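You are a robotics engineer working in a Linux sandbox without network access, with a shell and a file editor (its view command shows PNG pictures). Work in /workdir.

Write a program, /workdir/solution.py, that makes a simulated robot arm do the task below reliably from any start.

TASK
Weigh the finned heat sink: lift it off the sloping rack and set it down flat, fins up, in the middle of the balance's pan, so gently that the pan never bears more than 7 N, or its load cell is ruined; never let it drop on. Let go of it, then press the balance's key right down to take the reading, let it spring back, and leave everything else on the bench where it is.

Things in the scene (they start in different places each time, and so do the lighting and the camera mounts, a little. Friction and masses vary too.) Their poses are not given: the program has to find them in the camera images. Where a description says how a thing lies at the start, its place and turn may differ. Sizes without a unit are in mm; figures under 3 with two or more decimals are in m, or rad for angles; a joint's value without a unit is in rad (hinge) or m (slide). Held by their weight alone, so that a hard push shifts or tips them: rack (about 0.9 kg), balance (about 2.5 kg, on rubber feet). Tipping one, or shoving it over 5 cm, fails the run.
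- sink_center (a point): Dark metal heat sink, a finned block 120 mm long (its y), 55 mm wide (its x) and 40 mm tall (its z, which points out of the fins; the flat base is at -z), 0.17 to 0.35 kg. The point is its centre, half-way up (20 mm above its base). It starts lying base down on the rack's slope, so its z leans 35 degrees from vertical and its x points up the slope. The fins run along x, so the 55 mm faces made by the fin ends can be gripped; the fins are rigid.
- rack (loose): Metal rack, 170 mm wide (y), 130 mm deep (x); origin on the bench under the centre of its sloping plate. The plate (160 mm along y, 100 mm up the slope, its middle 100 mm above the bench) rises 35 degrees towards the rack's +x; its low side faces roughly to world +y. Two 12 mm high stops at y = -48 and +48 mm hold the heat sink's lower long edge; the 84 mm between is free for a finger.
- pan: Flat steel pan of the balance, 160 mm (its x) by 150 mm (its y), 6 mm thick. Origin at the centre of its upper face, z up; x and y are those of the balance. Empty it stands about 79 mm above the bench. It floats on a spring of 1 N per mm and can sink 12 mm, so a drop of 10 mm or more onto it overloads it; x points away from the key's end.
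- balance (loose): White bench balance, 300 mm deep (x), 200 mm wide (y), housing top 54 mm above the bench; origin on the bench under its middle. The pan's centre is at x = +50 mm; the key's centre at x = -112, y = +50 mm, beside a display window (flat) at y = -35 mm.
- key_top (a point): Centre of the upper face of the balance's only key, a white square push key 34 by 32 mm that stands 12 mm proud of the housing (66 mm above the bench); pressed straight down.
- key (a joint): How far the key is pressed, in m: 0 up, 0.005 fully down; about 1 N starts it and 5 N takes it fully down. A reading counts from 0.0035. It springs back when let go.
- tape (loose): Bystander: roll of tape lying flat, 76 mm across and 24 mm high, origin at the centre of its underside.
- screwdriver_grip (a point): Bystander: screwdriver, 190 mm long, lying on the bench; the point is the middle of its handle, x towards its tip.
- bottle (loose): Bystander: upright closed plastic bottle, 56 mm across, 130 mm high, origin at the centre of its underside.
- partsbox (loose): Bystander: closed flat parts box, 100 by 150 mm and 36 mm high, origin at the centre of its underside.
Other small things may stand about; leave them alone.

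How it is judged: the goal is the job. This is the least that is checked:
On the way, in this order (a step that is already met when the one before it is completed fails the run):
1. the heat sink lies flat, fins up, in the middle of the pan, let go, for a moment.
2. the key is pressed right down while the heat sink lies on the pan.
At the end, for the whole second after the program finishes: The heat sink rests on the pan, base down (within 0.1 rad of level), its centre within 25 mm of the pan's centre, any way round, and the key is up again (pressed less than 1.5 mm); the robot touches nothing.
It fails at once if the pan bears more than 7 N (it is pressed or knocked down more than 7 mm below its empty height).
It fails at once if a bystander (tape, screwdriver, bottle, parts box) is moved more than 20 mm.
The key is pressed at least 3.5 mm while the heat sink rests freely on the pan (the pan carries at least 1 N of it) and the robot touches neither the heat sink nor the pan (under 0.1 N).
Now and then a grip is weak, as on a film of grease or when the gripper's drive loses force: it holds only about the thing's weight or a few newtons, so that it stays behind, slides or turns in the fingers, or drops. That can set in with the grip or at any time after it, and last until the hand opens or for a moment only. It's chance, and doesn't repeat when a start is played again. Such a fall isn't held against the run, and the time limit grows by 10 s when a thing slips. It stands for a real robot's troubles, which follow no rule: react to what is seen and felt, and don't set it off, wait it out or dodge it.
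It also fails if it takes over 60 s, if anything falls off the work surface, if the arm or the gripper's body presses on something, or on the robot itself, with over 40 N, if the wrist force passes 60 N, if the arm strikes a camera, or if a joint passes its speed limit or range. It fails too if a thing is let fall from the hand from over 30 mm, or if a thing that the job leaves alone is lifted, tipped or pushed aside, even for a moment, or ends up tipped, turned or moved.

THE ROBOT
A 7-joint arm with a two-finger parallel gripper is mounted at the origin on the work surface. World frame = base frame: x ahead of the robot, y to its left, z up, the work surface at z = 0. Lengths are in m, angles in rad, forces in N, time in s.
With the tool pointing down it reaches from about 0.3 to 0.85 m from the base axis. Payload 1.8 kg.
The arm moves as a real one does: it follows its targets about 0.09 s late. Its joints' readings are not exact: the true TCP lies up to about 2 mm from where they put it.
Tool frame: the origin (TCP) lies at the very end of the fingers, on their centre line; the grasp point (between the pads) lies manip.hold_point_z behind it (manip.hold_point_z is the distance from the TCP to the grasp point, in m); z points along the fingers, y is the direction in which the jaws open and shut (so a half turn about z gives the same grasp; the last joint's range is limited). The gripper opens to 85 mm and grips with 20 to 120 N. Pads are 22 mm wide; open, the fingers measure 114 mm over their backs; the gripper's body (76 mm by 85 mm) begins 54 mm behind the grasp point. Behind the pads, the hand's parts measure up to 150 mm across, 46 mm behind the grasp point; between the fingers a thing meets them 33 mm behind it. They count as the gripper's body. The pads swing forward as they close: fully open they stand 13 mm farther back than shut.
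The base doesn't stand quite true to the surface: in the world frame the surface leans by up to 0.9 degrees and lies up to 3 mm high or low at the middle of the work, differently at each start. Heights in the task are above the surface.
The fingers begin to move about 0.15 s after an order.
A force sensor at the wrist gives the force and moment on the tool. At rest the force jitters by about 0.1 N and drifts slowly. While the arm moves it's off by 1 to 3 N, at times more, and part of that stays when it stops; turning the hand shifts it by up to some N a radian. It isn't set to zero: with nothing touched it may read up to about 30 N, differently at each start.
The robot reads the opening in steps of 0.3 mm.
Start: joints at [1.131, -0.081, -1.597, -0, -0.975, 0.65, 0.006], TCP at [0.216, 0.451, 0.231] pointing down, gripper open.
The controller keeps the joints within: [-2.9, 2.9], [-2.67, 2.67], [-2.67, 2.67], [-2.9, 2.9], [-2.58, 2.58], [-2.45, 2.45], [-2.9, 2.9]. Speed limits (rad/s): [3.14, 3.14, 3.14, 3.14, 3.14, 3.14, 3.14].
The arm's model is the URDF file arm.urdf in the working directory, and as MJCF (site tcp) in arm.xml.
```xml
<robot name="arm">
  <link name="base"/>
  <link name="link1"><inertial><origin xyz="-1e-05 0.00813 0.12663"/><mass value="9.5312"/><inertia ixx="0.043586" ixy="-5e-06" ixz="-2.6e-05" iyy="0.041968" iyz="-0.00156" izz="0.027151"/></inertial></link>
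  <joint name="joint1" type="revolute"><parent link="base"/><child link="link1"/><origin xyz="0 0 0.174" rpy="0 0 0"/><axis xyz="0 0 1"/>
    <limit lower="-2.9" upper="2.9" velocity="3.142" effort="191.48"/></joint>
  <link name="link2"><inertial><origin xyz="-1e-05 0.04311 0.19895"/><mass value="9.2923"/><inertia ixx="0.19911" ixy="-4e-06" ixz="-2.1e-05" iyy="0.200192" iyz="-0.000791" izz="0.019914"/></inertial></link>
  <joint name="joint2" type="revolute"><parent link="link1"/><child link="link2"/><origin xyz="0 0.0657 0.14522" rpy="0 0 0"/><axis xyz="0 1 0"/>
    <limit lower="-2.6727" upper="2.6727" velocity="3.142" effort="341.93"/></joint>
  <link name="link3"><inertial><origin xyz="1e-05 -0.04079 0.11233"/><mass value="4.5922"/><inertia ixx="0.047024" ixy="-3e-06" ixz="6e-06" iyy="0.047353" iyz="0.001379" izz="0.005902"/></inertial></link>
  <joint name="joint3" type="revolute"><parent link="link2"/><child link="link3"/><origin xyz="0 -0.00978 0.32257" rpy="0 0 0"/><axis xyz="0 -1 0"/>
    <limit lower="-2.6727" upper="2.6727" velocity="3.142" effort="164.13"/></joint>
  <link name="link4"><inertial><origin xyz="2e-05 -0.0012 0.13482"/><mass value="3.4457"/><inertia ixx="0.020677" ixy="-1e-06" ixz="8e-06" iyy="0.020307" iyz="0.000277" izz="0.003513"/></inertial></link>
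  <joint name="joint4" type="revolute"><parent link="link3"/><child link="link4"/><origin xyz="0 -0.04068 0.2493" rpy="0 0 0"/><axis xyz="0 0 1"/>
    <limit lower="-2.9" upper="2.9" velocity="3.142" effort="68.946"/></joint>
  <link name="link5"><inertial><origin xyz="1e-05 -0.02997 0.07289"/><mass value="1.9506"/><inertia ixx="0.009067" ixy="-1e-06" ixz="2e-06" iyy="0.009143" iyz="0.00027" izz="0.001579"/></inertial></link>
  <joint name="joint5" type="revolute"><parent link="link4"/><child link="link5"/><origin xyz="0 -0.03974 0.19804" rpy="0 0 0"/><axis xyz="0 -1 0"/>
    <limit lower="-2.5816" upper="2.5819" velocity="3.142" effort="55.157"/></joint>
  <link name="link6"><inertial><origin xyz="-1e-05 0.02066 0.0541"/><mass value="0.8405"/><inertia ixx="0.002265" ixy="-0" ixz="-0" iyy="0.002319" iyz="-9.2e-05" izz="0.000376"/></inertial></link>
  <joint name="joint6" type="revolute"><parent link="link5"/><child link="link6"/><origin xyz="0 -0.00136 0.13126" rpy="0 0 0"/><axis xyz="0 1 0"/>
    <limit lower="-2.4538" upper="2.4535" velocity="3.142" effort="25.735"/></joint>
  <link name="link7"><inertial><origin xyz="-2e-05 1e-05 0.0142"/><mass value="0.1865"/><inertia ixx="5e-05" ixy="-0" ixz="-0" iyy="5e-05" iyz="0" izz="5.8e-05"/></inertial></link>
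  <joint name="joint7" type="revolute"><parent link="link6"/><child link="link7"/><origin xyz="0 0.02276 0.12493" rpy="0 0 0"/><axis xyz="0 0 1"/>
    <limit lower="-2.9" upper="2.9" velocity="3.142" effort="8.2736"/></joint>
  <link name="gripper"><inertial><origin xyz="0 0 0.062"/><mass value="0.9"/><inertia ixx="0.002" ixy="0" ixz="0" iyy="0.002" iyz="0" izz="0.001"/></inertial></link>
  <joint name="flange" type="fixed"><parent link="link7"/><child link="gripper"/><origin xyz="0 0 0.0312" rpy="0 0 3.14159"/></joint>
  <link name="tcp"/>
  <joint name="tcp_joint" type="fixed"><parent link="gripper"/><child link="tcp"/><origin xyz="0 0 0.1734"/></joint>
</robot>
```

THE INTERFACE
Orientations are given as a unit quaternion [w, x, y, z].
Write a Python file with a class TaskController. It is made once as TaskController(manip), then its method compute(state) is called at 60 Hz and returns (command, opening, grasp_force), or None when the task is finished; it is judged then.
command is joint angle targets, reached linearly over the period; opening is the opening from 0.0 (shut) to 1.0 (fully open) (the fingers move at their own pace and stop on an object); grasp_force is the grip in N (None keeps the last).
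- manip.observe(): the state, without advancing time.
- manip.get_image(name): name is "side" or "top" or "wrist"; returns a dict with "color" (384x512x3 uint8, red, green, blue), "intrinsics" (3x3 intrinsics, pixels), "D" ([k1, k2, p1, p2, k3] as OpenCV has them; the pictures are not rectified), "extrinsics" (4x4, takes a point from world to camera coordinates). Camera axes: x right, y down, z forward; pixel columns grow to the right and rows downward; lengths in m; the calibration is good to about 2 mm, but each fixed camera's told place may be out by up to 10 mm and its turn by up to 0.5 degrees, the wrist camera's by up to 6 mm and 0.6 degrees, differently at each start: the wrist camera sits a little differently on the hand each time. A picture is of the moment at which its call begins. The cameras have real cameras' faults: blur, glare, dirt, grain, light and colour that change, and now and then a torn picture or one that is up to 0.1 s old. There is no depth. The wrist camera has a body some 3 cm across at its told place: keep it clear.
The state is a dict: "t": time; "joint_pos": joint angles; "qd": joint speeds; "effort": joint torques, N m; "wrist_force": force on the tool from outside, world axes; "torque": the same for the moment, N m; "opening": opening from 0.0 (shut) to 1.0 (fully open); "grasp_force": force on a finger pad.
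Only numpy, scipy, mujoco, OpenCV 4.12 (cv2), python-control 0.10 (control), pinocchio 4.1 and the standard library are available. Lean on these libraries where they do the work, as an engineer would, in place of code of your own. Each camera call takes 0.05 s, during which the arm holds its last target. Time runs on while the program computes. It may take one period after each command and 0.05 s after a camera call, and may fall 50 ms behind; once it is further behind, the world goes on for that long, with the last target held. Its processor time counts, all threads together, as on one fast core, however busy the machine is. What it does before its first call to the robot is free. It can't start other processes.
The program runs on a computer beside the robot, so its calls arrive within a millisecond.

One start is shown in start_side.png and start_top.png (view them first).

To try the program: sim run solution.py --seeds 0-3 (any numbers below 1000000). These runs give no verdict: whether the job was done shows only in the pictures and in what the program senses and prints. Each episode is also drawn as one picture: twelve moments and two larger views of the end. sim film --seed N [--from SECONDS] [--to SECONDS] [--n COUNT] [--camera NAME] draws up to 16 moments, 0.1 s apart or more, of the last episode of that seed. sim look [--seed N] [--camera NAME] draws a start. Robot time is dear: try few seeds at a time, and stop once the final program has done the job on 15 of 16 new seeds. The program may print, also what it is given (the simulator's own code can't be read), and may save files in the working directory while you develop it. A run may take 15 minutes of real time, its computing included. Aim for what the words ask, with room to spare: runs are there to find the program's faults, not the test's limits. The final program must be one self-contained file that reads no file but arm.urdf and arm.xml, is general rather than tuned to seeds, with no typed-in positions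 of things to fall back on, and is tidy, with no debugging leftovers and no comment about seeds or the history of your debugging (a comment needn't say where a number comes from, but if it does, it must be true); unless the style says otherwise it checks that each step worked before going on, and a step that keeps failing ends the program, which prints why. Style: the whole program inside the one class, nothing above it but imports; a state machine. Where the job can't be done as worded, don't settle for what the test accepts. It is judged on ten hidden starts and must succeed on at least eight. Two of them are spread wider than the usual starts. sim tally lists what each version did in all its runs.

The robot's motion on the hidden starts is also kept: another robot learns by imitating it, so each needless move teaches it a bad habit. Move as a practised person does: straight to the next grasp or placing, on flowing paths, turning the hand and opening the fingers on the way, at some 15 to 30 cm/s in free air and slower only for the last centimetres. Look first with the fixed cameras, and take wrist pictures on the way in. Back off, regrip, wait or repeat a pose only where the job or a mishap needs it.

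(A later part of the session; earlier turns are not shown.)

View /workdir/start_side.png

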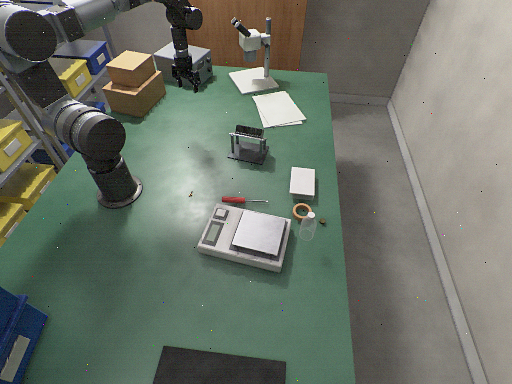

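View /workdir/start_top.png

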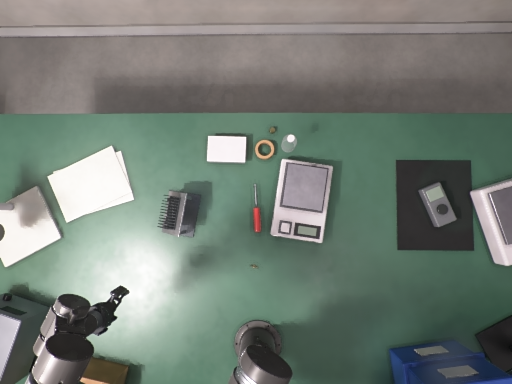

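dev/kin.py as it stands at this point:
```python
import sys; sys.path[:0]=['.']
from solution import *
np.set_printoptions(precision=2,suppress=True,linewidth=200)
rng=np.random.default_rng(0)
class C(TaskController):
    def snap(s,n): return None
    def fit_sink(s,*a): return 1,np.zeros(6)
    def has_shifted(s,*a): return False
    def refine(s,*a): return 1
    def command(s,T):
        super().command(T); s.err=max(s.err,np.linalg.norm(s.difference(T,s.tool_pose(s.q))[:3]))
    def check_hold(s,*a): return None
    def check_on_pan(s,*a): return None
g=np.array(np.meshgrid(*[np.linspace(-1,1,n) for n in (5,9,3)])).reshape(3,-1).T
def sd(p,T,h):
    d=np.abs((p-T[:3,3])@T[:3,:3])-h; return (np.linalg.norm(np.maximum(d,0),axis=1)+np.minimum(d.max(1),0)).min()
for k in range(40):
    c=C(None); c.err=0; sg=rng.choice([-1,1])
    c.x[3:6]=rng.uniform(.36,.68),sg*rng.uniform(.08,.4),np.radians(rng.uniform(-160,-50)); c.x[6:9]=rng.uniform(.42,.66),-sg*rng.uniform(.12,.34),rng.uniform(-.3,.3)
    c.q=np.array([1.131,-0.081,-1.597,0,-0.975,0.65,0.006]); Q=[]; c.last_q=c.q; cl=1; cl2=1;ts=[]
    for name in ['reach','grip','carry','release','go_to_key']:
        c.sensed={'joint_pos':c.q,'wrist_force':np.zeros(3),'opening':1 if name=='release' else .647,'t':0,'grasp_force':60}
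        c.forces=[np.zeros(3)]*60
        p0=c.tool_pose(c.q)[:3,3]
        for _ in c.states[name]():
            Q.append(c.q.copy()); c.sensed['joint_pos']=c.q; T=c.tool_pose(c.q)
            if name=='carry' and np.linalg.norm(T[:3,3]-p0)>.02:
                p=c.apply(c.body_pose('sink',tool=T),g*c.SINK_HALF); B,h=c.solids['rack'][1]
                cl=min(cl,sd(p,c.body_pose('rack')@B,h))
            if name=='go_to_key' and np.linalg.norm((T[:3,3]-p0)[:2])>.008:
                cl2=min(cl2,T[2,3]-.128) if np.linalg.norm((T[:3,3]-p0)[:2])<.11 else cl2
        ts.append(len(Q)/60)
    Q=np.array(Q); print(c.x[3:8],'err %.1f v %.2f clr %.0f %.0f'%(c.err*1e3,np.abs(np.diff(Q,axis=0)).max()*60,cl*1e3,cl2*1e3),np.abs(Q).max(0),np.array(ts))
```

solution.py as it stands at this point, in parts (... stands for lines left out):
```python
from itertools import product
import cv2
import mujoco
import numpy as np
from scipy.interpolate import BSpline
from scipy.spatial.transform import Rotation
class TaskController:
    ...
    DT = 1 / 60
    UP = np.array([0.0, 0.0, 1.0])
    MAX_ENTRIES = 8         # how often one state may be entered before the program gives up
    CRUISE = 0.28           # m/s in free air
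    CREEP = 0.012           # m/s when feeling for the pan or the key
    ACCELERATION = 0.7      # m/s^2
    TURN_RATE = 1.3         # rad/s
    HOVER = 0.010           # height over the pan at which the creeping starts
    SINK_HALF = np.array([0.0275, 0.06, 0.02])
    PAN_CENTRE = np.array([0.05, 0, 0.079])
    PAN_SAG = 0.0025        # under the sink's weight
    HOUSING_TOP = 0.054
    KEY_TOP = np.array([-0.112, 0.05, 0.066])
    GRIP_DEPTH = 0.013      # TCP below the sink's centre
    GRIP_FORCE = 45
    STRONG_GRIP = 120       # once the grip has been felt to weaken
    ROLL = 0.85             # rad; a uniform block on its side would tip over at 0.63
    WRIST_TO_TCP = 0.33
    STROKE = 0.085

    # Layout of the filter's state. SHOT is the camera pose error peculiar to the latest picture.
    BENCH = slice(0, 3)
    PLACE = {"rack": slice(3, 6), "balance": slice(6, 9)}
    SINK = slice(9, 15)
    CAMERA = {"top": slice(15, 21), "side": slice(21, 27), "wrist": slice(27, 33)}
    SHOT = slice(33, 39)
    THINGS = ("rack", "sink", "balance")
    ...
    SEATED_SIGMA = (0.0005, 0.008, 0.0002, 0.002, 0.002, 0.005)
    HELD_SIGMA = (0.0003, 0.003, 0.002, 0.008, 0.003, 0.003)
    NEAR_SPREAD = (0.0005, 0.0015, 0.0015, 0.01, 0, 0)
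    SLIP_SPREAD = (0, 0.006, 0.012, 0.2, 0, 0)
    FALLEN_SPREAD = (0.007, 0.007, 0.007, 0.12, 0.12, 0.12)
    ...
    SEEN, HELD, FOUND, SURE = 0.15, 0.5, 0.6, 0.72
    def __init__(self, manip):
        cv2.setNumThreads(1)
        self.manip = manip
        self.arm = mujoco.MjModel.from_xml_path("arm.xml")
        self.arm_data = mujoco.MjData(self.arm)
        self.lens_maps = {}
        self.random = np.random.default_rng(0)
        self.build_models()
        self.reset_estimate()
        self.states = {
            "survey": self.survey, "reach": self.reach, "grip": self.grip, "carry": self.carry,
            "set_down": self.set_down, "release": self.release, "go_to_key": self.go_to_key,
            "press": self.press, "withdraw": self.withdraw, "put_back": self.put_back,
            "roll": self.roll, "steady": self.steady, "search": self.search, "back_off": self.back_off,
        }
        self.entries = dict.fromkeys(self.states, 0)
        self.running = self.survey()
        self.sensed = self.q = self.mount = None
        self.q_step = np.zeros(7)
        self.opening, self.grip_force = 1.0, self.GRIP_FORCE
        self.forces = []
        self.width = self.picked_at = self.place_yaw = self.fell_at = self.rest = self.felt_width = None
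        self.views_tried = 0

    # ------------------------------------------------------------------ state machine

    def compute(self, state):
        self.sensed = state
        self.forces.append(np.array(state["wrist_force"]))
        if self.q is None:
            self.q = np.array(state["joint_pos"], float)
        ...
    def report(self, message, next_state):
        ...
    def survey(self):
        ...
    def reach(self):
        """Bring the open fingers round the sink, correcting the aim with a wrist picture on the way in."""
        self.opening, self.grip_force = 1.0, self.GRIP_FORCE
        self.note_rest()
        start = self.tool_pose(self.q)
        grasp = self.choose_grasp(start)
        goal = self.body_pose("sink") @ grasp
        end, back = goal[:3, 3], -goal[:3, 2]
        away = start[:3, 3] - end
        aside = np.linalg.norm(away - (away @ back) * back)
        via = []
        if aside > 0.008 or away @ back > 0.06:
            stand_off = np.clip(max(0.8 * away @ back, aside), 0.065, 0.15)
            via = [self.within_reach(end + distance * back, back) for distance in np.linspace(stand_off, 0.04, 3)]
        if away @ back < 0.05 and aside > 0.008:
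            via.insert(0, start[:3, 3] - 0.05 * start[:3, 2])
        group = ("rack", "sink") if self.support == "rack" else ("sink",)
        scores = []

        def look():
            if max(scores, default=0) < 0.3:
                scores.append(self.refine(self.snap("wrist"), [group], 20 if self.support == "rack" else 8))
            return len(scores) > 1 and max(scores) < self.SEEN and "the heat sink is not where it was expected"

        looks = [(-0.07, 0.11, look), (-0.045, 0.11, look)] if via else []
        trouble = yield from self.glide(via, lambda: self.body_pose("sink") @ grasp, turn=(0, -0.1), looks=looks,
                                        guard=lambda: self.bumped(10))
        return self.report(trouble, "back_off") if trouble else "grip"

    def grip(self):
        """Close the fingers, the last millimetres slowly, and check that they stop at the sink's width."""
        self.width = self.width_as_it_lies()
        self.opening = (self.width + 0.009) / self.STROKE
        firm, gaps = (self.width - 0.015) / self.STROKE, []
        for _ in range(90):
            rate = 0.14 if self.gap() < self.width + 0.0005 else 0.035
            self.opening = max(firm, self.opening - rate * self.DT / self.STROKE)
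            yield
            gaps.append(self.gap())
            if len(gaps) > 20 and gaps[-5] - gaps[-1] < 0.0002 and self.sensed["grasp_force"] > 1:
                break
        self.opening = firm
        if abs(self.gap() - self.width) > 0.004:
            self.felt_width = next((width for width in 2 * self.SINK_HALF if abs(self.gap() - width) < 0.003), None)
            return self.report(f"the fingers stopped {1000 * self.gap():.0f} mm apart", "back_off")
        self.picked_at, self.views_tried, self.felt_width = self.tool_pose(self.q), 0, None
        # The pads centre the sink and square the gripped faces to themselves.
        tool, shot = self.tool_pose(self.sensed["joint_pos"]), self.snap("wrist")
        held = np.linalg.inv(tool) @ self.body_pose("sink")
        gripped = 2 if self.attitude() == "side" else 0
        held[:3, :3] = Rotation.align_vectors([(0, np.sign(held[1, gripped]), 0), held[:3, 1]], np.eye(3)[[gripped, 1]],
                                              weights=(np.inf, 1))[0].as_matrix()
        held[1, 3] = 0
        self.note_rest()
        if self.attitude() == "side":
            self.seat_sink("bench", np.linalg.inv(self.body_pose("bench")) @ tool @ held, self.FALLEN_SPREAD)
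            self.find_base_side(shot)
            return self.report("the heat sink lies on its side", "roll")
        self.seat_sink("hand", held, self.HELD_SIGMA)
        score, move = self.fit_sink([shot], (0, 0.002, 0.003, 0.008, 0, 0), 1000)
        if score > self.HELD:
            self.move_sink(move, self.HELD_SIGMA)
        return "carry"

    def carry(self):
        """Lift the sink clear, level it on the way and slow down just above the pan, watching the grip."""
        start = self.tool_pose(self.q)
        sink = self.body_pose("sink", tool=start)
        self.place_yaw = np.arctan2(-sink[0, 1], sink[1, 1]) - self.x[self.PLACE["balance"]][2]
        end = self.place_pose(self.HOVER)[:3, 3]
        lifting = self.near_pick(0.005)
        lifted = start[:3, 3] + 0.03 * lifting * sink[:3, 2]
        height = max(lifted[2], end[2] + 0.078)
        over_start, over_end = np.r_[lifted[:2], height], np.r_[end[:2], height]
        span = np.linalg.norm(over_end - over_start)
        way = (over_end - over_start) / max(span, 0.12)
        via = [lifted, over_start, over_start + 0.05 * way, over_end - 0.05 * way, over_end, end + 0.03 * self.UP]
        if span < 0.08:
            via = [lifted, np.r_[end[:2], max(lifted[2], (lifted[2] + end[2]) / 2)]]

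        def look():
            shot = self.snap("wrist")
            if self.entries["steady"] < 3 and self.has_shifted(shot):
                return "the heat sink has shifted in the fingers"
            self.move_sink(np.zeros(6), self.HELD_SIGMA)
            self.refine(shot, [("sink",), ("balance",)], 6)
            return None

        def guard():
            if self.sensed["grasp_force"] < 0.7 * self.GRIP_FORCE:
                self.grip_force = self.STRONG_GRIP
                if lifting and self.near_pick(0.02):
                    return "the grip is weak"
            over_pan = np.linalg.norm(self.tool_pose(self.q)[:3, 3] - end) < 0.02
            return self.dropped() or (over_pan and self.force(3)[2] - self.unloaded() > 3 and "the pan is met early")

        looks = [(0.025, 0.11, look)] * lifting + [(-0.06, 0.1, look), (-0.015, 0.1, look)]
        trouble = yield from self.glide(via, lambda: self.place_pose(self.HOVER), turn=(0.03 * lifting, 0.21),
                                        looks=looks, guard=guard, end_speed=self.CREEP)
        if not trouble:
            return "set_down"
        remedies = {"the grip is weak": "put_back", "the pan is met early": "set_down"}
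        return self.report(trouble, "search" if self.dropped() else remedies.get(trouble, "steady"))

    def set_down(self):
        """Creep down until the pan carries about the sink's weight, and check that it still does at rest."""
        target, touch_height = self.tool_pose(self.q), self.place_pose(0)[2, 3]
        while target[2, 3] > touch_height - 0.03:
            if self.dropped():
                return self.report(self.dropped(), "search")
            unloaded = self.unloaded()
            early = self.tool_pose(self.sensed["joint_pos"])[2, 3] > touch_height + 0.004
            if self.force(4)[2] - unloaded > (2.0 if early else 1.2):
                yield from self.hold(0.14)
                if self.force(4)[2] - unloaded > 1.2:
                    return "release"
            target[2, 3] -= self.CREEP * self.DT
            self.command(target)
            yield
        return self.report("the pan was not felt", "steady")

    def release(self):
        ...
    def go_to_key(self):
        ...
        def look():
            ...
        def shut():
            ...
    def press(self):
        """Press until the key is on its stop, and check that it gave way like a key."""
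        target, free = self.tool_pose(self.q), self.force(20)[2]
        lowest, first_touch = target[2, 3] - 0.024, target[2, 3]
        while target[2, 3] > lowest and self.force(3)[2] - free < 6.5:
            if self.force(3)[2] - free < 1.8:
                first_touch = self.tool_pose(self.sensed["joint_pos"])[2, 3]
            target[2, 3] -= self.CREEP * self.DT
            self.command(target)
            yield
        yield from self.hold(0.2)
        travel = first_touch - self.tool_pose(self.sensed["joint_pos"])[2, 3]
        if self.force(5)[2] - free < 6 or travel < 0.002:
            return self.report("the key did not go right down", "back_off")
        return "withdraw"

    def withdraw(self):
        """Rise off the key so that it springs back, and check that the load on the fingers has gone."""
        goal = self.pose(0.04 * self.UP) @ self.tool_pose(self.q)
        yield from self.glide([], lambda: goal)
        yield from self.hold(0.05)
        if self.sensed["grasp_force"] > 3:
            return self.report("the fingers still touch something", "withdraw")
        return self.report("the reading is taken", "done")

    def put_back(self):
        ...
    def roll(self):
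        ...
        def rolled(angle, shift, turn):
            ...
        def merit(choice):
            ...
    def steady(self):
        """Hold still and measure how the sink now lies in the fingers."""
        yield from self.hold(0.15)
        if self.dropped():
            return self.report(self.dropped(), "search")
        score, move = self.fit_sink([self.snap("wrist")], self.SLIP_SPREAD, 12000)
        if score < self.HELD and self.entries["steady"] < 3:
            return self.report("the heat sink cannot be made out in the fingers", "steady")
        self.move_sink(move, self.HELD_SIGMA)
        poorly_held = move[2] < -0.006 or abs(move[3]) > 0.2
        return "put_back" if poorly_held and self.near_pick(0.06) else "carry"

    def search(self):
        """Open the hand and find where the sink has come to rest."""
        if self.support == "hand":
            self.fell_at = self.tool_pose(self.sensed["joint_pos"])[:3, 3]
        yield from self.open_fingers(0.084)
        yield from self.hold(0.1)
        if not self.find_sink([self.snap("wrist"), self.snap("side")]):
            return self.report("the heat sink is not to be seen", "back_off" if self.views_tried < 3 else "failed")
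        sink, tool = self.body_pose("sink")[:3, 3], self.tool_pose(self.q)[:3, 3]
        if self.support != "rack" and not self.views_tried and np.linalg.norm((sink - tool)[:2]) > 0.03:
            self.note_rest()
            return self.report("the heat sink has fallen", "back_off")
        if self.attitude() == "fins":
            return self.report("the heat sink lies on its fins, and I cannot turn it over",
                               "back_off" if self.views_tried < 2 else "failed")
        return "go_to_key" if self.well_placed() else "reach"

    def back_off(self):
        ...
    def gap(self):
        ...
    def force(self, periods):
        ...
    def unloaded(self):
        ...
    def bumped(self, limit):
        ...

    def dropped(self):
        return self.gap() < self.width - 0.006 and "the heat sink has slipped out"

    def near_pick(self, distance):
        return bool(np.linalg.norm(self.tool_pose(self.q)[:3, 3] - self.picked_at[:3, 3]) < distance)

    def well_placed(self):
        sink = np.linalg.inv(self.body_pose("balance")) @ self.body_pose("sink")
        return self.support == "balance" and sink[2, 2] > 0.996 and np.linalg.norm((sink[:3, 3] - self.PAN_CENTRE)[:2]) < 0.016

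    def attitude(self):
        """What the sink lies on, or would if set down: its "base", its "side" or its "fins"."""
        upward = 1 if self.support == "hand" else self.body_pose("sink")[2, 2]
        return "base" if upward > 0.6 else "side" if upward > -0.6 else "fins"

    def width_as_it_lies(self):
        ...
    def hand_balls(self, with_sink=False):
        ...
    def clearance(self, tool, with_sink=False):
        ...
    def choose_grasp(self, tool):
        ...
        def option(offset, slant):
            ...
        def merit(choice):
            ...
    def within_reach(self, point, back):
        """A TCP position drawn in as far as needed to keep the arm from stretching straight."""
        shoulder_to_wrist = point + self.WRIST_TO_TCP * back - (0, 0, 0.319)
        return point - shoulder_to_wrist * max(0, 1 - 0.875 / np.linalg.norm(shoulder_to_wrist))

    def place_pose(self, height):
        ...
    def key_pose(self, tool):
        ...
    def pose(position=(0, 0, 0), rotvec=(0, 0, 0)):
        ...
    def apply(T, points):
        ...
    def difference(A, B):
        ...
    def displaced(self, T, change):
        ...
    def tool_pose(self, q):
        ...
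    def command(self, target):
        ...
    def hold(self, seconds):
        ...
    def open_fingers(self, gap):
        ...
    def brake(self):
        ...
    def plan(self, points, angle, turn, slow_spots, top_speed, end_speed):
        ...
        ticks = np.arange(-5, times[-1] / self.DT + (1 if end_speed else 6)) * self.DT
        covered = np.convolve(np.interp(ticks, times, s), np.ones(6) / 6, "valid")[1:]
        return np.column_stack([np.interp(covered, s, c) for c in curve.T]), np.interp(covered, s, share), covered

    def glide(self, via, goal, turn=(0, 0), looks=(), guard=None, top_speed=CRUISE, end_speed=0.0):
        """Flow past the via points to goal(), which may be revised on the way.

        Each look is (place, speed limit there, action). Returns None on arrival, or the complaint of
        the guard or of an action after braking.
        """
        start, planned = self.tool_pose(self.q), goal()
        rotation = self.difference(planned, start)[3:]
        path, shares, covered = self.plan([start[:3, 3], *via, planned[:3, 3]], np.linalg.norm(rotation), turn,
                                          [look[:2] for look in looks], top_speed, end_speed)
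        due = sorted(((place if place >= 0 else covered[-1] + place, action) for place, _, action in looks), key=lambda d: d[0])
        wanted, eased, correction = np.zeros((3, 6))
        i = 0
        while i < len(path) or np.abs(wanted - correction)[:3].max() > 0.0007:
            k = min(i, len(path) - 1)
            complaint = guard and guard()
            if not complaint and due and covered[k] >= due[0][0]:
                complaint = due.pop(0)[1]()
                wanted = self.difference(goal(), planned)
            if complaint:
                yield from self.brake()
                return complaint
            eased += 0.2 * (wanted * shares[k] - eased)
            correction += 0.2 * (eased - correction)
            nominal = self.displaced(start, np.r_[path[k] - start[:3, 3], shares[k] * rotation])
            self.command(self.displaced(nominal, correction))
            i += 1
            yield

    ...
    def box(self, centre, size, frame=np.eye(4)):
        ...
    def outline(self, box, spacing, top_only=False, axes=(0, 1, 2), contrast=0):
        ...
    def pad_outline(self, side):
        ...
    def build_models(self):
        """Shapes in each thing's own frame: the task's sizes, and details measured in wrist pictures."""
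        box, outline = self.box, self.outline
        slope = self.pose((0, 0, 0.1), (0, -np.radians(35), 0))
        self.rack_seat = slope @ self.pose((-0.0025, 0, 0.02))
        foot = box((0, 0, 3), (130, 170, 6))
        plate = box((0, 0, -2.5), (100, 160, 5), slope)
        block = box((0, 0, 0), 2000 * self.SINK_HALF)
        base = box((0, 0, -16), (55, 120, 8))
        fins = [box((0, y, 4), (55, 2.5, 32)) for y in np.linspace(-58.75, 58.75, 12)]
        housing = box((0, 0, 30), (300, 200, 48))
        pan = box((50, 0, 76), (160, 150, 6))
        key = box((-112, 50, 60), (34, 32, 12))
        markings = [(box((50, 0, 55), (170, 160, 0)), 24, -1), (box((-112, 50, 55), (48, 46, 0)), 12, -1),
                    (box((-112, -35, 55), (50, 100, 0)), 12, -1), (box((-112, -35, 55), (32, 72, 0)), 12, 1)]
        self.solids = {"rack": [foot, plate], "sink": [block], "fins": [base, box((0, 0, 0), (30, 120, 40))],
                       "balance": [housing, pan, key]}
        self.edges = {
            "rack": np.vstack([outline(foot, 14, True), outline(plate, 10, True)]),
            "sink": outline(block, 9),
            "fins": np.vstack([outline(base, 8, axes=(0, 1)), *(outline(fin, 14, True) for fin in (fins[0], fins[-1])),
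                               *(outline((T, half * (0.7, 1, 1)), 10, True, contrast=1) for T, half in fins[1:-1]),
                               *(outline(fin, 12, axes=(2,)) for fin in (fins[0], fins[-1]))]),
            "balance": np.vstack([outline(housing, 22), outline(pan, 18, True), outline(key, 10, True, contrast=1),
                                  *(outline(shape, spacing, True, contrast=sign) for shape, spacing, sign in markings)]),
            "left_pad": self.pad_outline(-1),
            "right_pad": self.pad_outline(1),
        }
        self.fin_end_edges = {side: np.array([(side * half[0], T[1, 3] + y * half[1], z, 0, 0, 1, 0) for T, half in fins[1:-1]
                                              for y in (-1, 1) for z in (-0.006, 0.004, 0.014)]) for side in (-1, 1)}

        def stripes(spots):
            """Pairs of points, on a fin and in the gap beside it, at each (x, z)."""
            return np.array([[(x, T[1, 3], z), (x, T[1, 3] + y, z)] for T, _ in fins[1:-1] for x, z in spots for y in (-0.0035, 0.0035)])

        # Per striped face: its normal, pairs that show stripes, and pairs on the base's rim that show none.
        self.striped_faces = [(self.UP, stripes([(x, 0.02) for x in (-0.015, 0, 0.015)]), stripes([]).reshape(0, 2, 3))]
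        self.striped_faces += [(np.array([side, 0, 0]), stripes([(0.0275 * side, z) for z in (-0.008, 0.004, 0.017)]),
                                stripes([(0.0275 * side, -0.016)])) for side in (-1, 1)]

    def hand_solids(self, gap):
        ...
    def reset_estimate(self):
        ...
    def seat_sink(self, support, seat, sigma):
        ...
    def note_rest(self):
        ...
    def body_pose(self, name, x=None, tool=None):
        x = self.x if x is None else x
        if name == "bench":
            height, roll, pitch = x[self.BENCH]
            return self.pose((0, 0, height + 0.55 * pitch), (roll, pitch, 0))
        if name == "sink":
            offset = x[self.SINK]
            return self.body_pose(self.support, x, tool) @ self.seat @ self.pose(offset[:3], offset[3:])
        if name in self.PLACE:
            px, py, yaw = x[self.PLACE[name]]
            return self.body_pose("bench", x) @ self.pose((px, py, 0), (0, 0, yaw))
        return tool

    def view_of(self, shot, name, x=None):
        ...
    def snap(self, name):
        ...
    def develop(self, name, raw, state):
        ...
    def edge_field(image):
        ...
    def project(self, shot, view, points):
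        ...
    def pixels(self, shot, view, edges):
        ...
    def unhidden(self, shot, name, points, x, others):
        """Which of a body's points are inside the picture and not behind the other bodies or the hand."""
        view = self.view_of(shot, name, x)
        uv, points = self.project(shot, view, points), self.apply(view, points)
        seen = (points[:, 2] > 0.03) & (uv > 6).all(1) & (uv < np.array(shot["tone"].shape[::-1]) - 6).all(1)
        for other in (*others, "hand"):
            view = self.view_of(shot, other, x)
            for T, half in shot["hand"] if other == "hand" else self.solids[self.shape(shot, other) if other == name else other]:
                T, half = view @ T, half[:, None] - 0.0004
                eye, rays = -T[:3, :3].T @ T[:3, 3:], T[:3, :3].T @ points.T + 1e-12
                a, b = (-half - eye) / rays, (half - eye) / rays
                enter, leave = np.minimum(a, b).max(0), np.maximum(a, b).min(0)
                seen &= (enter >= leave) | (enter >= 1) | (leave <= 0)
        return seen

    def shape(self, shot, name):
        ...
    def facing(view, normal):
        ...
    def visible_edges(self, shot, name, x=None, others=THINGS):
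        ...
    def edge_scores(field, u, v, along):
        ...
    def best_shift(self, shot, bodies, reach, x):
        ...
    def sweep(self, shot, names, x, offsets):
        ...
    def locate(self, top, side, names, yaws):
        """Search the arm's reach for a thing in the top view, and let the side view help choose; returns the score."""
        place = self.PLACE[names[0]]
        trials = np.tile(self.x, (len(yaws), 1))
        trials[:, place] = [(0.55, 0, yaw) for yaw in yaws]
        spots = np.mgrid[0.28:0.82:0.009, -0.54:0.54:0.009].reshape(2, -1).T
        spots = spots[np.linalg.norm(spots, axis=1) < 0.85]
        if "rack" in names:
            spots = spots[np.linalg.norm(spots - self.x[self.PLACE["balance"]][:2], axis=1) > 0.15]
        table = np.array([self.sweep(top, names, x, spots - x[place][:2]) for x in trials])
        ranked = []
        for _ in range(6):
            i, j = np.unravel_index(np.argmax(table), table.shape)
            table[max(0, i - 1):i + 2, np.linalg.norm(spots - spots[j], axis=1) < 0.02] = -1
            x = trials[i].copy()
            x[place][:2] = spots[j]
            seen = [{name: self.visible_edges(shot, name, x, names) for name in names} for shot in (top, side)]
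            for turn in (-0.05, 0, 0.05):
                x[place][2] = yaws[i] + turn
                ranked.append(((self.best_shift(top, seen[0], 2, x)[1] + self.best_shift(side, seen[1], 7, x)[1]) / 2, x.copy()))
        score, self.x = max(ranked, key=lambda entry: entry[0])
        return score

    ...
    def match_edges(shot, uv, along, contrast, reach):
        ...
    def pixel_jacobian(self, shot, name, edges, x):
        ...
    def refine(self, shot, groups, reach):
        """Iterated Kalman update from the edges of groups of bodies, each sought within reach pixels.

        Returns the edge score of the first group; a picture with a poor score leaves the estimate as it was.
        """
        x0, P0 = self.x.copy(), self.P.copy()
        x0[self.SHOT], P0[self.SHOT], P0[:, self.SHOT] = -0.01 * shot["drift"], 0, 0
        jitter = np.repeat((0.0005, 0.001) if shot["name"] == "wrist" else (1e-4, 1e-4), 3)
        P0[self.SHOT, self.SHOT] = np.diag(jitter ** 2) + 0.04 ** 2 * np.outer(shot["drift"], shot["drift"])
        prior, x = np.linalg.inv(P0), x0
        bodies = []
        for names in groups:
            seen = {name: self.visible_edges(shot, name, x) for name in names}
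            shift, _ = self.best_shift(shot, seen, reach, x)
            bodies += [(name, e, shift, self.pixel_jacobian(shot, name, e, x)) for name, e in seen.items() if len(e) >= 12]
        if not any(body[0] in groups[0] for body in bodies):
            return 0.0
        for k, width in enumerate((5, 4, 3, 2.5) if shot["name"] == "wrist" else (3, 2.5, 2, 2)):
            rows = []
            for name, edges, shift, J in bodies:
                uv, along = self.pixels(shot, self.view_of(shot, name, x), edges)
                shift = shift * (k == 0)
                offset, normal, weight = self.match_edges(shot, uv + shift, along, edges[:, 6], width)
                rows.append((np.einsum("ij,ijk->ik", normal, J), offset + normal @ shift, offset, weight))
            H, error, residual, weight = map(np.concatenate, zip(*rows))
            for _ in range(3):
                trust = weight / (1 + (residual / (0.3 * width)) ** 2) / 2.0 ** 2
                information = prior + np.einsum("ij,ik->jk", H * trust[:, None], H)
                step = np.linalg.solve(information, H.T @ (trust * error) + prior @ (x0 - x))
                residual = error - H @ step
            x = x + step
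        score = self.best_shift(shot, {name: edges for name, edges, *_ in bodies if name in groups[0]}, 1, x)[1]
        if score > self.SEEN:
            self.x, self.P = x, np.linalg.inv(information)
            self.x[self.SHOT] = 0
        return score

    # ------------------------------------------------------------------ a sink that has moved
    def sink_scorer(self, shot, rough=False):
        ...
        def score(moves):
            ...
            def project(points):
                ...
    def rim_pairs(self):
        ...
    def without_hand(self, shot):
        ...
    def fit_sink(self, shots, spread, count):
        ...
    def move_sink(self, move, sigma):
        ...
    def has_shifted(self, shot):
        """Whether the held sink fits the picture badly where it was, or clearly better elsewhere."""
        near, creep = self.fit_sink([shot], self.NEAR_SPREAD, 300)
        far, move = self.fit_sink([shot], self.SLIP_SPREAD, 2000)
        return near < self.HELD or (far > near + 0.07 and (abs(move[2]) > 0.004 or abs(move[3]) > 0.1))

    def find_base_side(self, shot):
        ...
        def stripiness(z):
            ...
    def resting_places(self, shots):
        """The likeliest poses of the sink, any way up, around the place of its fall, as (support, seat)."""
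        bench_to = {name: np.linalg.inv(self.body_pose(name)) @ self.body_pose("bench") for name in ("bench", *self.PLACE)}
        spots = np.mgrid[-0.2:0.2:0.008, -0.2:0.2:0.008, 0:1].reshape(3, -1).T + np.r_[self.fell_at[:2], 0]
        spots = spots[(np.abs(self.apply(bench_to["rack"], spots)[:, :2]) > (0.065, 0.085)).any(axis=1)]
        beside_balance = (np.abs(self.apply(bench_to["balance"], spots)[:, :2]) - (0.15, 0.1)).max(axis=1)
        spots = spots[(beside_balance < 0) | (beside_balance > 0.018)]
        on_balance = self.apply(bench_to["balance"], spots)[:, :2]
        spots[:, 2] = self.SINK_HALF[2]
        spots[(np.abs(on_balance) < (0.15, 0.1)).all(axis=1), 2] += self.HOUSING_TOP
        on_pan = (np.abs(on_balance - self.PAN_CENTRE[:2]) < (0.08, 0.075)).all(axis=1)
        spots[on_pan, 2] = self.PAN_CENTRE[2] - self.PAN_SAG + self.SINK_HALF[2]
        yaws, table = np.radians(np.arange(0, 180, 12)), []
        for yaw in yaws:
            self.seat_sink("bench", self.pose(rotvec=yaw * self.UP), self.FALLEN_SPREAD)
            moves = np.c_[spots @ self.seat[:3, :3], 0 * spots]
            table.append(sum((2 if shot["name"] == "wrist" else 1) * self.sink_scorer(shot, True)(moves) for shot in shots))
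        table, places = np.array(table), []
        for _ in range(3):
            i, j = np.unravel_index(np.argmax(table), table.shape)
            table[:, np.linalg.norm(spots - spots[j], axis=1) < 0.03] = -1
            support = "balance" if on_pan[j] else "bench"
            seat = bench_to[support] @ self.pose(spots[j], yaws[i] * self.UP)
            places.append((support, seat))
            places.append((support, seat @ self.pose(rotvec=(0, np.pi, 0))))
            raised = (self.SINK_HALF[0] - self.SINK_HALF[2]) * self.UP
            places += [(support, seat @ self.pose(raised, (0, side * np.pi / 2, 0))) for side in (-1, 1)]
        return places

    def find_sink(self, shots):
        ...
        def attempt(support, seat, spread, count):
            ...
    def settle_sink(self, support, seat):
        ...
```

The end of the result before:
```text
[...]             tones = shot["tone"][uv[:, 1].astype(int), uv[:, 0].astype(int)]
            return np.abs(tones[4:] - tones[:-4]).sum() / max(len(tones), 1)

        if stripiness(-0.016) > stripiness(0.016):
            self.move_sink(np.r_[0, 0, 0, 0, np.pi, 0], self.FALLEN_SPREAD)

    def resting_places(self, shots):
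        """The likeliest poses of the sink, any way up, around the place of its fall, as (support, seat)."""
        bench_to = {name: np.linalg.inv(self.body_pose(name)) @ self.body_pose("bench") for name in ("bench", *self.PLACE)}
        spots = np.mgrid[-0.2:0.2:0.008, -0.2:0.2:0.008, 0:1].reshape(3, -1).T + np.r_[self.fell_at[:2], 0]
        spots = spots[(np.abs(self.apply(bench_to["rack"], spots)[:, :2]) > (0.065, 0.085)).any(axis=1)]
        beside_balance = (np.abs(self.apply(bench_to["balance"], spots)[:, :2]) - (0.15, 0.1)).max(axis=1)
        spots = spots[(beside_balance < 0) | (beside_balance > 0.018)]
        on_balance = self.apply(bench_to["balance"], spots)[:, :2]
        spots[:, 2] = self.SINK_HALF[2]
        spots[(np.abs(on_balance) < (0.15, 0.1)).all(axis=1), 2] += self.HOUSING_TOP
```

```bash
cd /workdir; python - <<'E'
s=open('solution.py').read()
def rep(a,b):
    global s
    assert s.count(a)==1,(s.count(a),a); s=s.replace(a,b)
def between(a,b,new):
    global s
    i=s.index(a); j=s.index(b,i) if b else len(s); s=s[:i]+new+s[j:]
between('''        self.sensed = self.q = self.mount = None''','''    # ------------------------------------------------------------------ state machine''','''        self.sensed, self.forces = None, []
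        self.q, self.q_step = None, np.zeros(7)         # joint targets and their last change
        self.opening, self.grip_force = 1.0, self.GRIP_FORCE
        self.mount = None           # told pose of the wrist camera in the tool frame
        self.width = None           # of the sink between the fingers
        self.felt_width = None      # of the sink, when the fingers found it lying otherwise than it was seen
        self.picked_at = None       # tool pose of the last grip
        self.place_yaw = None       # of the sink on the pan
        self.rest = None            # support and seat on which the sink last rested
        self.look_near = None       # where to look for the sink if it goes missing
        self.views_tried = 0
        self.grip_unseen = False    # the held sink cannot be made out in the pictures

''')
s=s.replace("self.fell_at","self.look_near")
rep('''        if aside > 0.008 or away @ back > 0.06:''','''        if aside > 0.01 or away @ back > 0.06:''')
rep('''        if away @ back < 0.05 and aside > 0.008:
            via.insert(0, start[:3, 3] - 0.05 * start[:3, 2])
''','''            if away @ back < 0.05 and np.linalg.norm(away) < 0.1:
                via.insert(0, start[:3, 3] - 0.05 * start[:3, 2])
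''')
rep('''        self.picked_at, self.views_tried, self.felt_width = self.tool_pose(self.q), 0, None
''','''        self.picked_at, self.views_tried, self.felt_width, self.grip_unseen = self.tool_pose(self.q), 0, None, False
''')
rep('''        end = self.place_pose(self.HOVER)[:3, 3]
''','''        hover = self.HOVER * (3 if self.grip_unseen else 1)
        end = self.place_pose(hover)[:3, 3]
''')
rep("lambda: self.place_pose(self.HOVER)","lambda: self.place_pose(hover)")
rep('''if self.entries["steady"] < 3 and self.has_shifted(shot):''','''if not self.grip_unseen and self.has_shifted(shot):''')
between('''        yield from self.hold(0.15)
        if self.dropped():''','''    def search(self):''','''        for _ in range(3):
            yield from self.hold(0.15)
            if self.dropped():
                return self.report(self.dropped(), "search")
            score, move = self.fit_sink([self.snap("wrist")], self.SLIP_SPREAD, 12000)
            if score > self.HELD:
                self.move_sink(move, self.HELD_SIGMA)
                poorly_held = move[2] < -0.006 or abs(move[3]) > 0.2
                return "put_back" if poorly_held and self.near_pick(0.06) else "carry"
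        self.grip_unseen = True
        return self.report("the heat sink cannot be made out in the fingers, so it is set down by feel", "carry")

''')
rep('''            return self.report("the heat sink is not to be seen",''','''            self.felt_width = None
            return self.report("the heat sink is not to be seen",''')
rep('''                if self.force(4)[2] - unloaded > 1.2:
                    return "release"
''','''                load = self.force(4)[2] - unloaded
                if load > 1.2:
                    return self.report(f"the pan bears {load:.1f} N", "release")
''')
rep('''        if self.force(5)[2] - free < 6 or travel < 0.002:
            return self.report("the key did not go right down", "back_off")
        return "withdraw"
''','''        push = self.force(5)[2] - free
        if push < 6 or travel < 0.002:
            return self.report("the key did not go right down", "back_off")
        return self.report(f"the key gave way and stopped under {push:.0f} N", "withdraw")
''')
rep('''        return self.report("the reading is taken", "done")''','''        return self.report(f"the reading is taken, with the heat sink {1000 * self.off_centre():.0f} mm off centre", "done")''')
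between('''    def well_placed(self):''','''    def attitude(''','''    def off_centre(self):
        centre = self.apply(np.linalg.inv(self.body_pose("balance")), self.body_pose("sink")[:3, 3])
        return np.linalg.norm((centre - self.PAN_CENTRE)[:2])

    def well_placed(self):
        return self.support == "balance" and self.body_pose("sink")[2, 2] > 0.996 and self.off_centre() < 0.016

''')
rep("    WRIST_TO_TCP = 0.33\n","    WRIST_TO_TCP = 0.33\n    SHOULDER = (0, 0, 0.319)\n    MID_REACH = 0.55\n")
rep("back - (0, 0, 0.319)","back - self.SHOULDER")
rep("height + 0.55 * pitch","height + self.MID_REACH * pitch")
rep("[(0.55, 0, yaw) for","[(self.MID_REACH, 0, yaw) for")
rep('''            return np.array([[(x, T[1, 3], z), (x, T[1, 3] + y, z)] for T, _ in fins[1:-1] for x, z in spots for y in (-0.0035, 0.0035)])
''','''            return np.array([[(x, T[1, 3], z), (x, T[1, 3] + y, z)] for T, _ in fins[1:-1]
                             for x, z in spots for y in (-0.0035, 0.0035)]).reshape(-1, 2, 3)
''')
rep("stripes([]).reshape(0, 2, 3)","stripes([])")
rep('''            for T, half in shot["hand"] if other == "hand" else self.solids[self.shape(shot, other) if other == name else other]:
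''','''            solids = shot["hand"] if other == "hand" else self.solids[self.shape(shot, name) if other == name else other]
            for T, half in solids:
''')
rep('''                ranked.append(((self.best_shift(top, seen[0], 2, x)[1] + self.best_shift(side, seen[1], 7, x)[1]) / 2, x.copy()))
''','''                score = (self.best_shift(top, seen[0], 2, x)[1] + self.best_shift(side, seen[1], 7, x)[1]) / 2
                ranked.append((score, x.copy()))
''')
rep("near, creep = self.fit_sink","near, _ = self.fit_sink")
rep('''        Each look is (place, speed limit there, action). Returns''','''        The hand turns between the two places in turn. Each look is (place, speed limit between there and
        that end of the path, action). Returns''')
rep('''action). Returns None on arrival, or the complaint of
        the guard or of an action after braking.''','''action). Returns None on arrival, or, after braking, the complaint of the
        guard or of an action.''')
open('solution.py','w').write(s)
k=open('dev/kin.py').read()
k=k.replace("            if name=='go_to_key'","""            if name=='reach':
                tips=c.apply(T,np.array([[x,y,z] for x in(-.011,.011) for y in(-.0425,.0425,-.05,.05) for z in(-.013,-.05)]))
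                cl3=min(cl3,sd(tips,c.body_pose('sink'),c.SINK_HALF)); cl4=min(cl4,c.clearance(T))
            if name=='go_to_key'""").replace("cl=1;","cl=cl3=cl4=1; c.mount=c.pose((.07,-.013,-.143));").replace("clr %.0f %.0f'%(","clr %.0f %.0f app %.0f %.0f'%(").replace("cl2*1e3)","cl2*1e3,cl3*1e3,cl4*1e3)").replace("range(40)","range(60)").replace(",np.abs(Q).max(0),np.array(ts))",",np.abs(Q).max(0)[[2,5,6]])")
open('dev/kin.py','w').write(k)
E
OMP_NUM_THREADS=1 python dev/kin.py | sort -k15 | awk '{print}' | grep -vE "err 0.0 v [01]\.[0-9]+ clr 2[01] 1[01] app 1[34]"; awk 'length>125' solution.py | wc -l; tail -75 solution.py
```

```text
[ 0.67  0.33 -2.2   0.48 -0.31] err 44.7 v 2.20 clr 17 9 app -20 7 [1.84 2.3  1.15]
[ 0.61  0.26 -2.61  0.51 -0.14] err 1.1 v 2.20 clr 21 11 app 10 20 [1.97 1.95 1.5 ]
[ 0.57  0.31 -2.47  0.51 -0.32] err 0.5 v 2.20 clr 21 11 app 13 20 [1.78 1.94 1.44]
[ 0.49  0.37 -2.71  0.62 -0.21] err 0.0 v 2.05 clr 21 11 app 14 20 [1.67 1.89 2.35]
[ 0.37 -0.27 -2.43  0.65  0.14] err 0.0 v 0.97 clr 22 11 app 14 20 [1.82 0.94 1.21]
[ 0.62 -0.39 -1.17  0.52  0.34] err 0.0 v 1.44 clr 22 11 app 14 20 [1.92 0.77 0.77]
[ 0.56  0.39 -2.08  0.55 -0.25] err 0.6 v 2.20 clr 21 11 app 8 20 [1.78 1.91 1.2 ]
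[ 0.64  0.34 -1.87  0.48 -0.3 ] err 0.3 v 2.20 clr 21 11 app 1 20 [1.87 1.94 0.93]
5
            self.move_sink(np.r_[0, 0, 0, 0, np.pi, 0], self.FALLEN_SPREAD)

    def resting_places(self, shots):
        """The likeliest poses of the sink, any way up, around the place of its fall, as (support, seat)."""
        bench_to = {name: np.linalg.inv(self.body_pose(name)) @ self.body_pose("bench") for name in ("bench", *self.PLACE)}
        spots = np.mgrid[-0.2:0.2:0.008, -0.2:0.2:0.008, 0:1].reshape(3, -1).T + np.r_[self.look_near[:2], 0]
        spots = spots[(np.abs(self.apply(bench_to["rack"], spots)[:, :2]) > (0.065, 0.085)).any(axis=1)]
        beside_balance = (np.abs(self.apply(bench_to["balance"], spots)[:, :2]) - (0.15, 0.1)).max(axis=1)
        spots = spots[(beside_balance < 0) | (beside_balance > 0.018)]
        on_balance = self.apply(bench_to["balance"], spots)[:, :2]
        spots[:, 2] = self.SINK_HALF[2]
        spots[(np.abs(on_balance) < (0.15, 0.1)).all(axis=1), 2] += self.HOUSING_TOP
        on_pan = (np.abs(on_balance - self.PAN_CENTRE[:2]) < (0.08, 0.075)).all(axis=1)
        spots[on_pan, 2] = self.PAN_CENTRE[2] - self.PAN_SAG + self.SINK_HALF[2]
        yaws, table = np.radians(np.arange(0, 180, 12)), []
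        for yaw in yaws:
            self.seat_sink("bench", self.pose(rotvec=yaw * self.UP), self.FALLEN_SPREAD)
            moves = np.c_[spots @ self.seat[:3, :3], 0 * spots]
            table.append(sum((2 if shot["name"] == "wrist" else 1) * self.sink_scorer(shot, True)(moves) for shot in shots))
        table, places = np.array(table), []
        for _ in range(3):
            i, j = np.unravel_index(np.argmax(table), table.shape)
            table[:, np.linalg.norm(spots - spots[j], axis=1) < 0.03] = -1
            support = "balance" if on_pan[j] else "bench"
            seat = bench_to[support] @ self.pose(spots[j], yaws[i] * self.UP)
            places.append((support, seat))
            places.append((support, seat @ self.pose(rotvec=(0, np.pi, 0))))
            raised = (self.SINK_HALF[0] - self.SINK_HALF[2]) * self.UP
            places += [(support, seat @ self.pose(raised, (0, side * np.pi / 2, 0))) for side in (-1, 1)]
        return places

    def find_sink(self, shots):
        """Look for the sink where it was picked up, and failing that all around; returns whether it was found."""
        def attempt(support, seat, spread, count):
            self.seat_sink(support, seat, self.FALLEN_SPREAD)
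            if self.felt_width is not None and abs(self.felt_width - self.width_as_it_lies()) > 0.004:
                return 0.0, support, seat
            if spread is None:
                spread = (0.001, 0.009, 0.008, 0.1, 0, 0) if self.attitude() == "side" else (0.008, 0.009, 0.001, 0, 0, 0.1)
            for share in (1, 0.3):
                score, move = self.fit_sink(shots, share * np.array(spread), round(share * count))
                self.move_sink(move, self.FALLEN_SPREAD)
            return score, support, self.seat

        tries = [attempt(*self.rest, (0.004, 0.008, 0.002, 0.02, 0.02, 0.05), 1500)]
        if tries[0][0] < self.SURE or self.views_tried:
            tries.append(attempt("rack", self.rack_seat, (0.01, 0.02, 0.003, 0.04, 0.06, 0.15), 4000))
            tries += [attempt(*place, None, 1500) for place in self.resting_places(shots)]
            # It may also lean on something, but only a clearly better fit is taken as proof of that.
            for _, *place in sorted(tries, key=lambda entry: -entry[0])[:2]:
                score, *place = attempt(*place, self.FALLEN_SPREAD, 4000)
                sink = self.body_pose("sink")
                if sink[2, 3] - np.abs(sink[2, :3]) @ self.SINK_HALF > -0.005:
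                    tries.append((score - 0.1, *place))
        score, support, seat = max(tries, key=lambda entry: entry[0])
        if score < self.FOUND:
            self.seat_sink(*self.rest, self.FALLEN_SPREAD)
            return False
        self.settle_sink(support, seat)
        self.refine(shots[0], [("sink",), ("rack",), ("balance",)], 4)
        return True

    def settle_sink(self, support, seat):
        """Adopt a pose found by search, drawn to the rack's stops or to a level surface if it is nearly there."""
        if support == "rack":
            offset = np.linalg.inv(self.rack_seat) @ seat
            if abs(offset[0, 3]) < 0.005 and offset[1, 1] > 0.997 and offset[2, 2] > 0.99:
                return self.seat_sink(support, self.rack_seat @ self.pose((0, offset[1, 3], 0)), self.SEATED_SIGMA)
        elif seat[2, 2] > 0.993:
            for surface in (0, self.HOUSING_TOP, self.PAN_CENTRE[2] - self.PAN_SAG):
                centre = np.r_[seat[:2, 3], surface + self.SINK_HALF[2]]
                if abs(centre[2] - seat[2, 3]) < 0.004:
                    level = self.pose(centre, np.arctan2(seat[1, 0], seat[0, 0]) * self.UP)
                    return self.seat_sink(support, level, (0.003, 0.003, 0.002, 0.01, 0.01, 0.03))
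        return self.seat_sink(support, seat, (0.003, 0.003, 0.003, 0.05, 0.05, 0.03))
```

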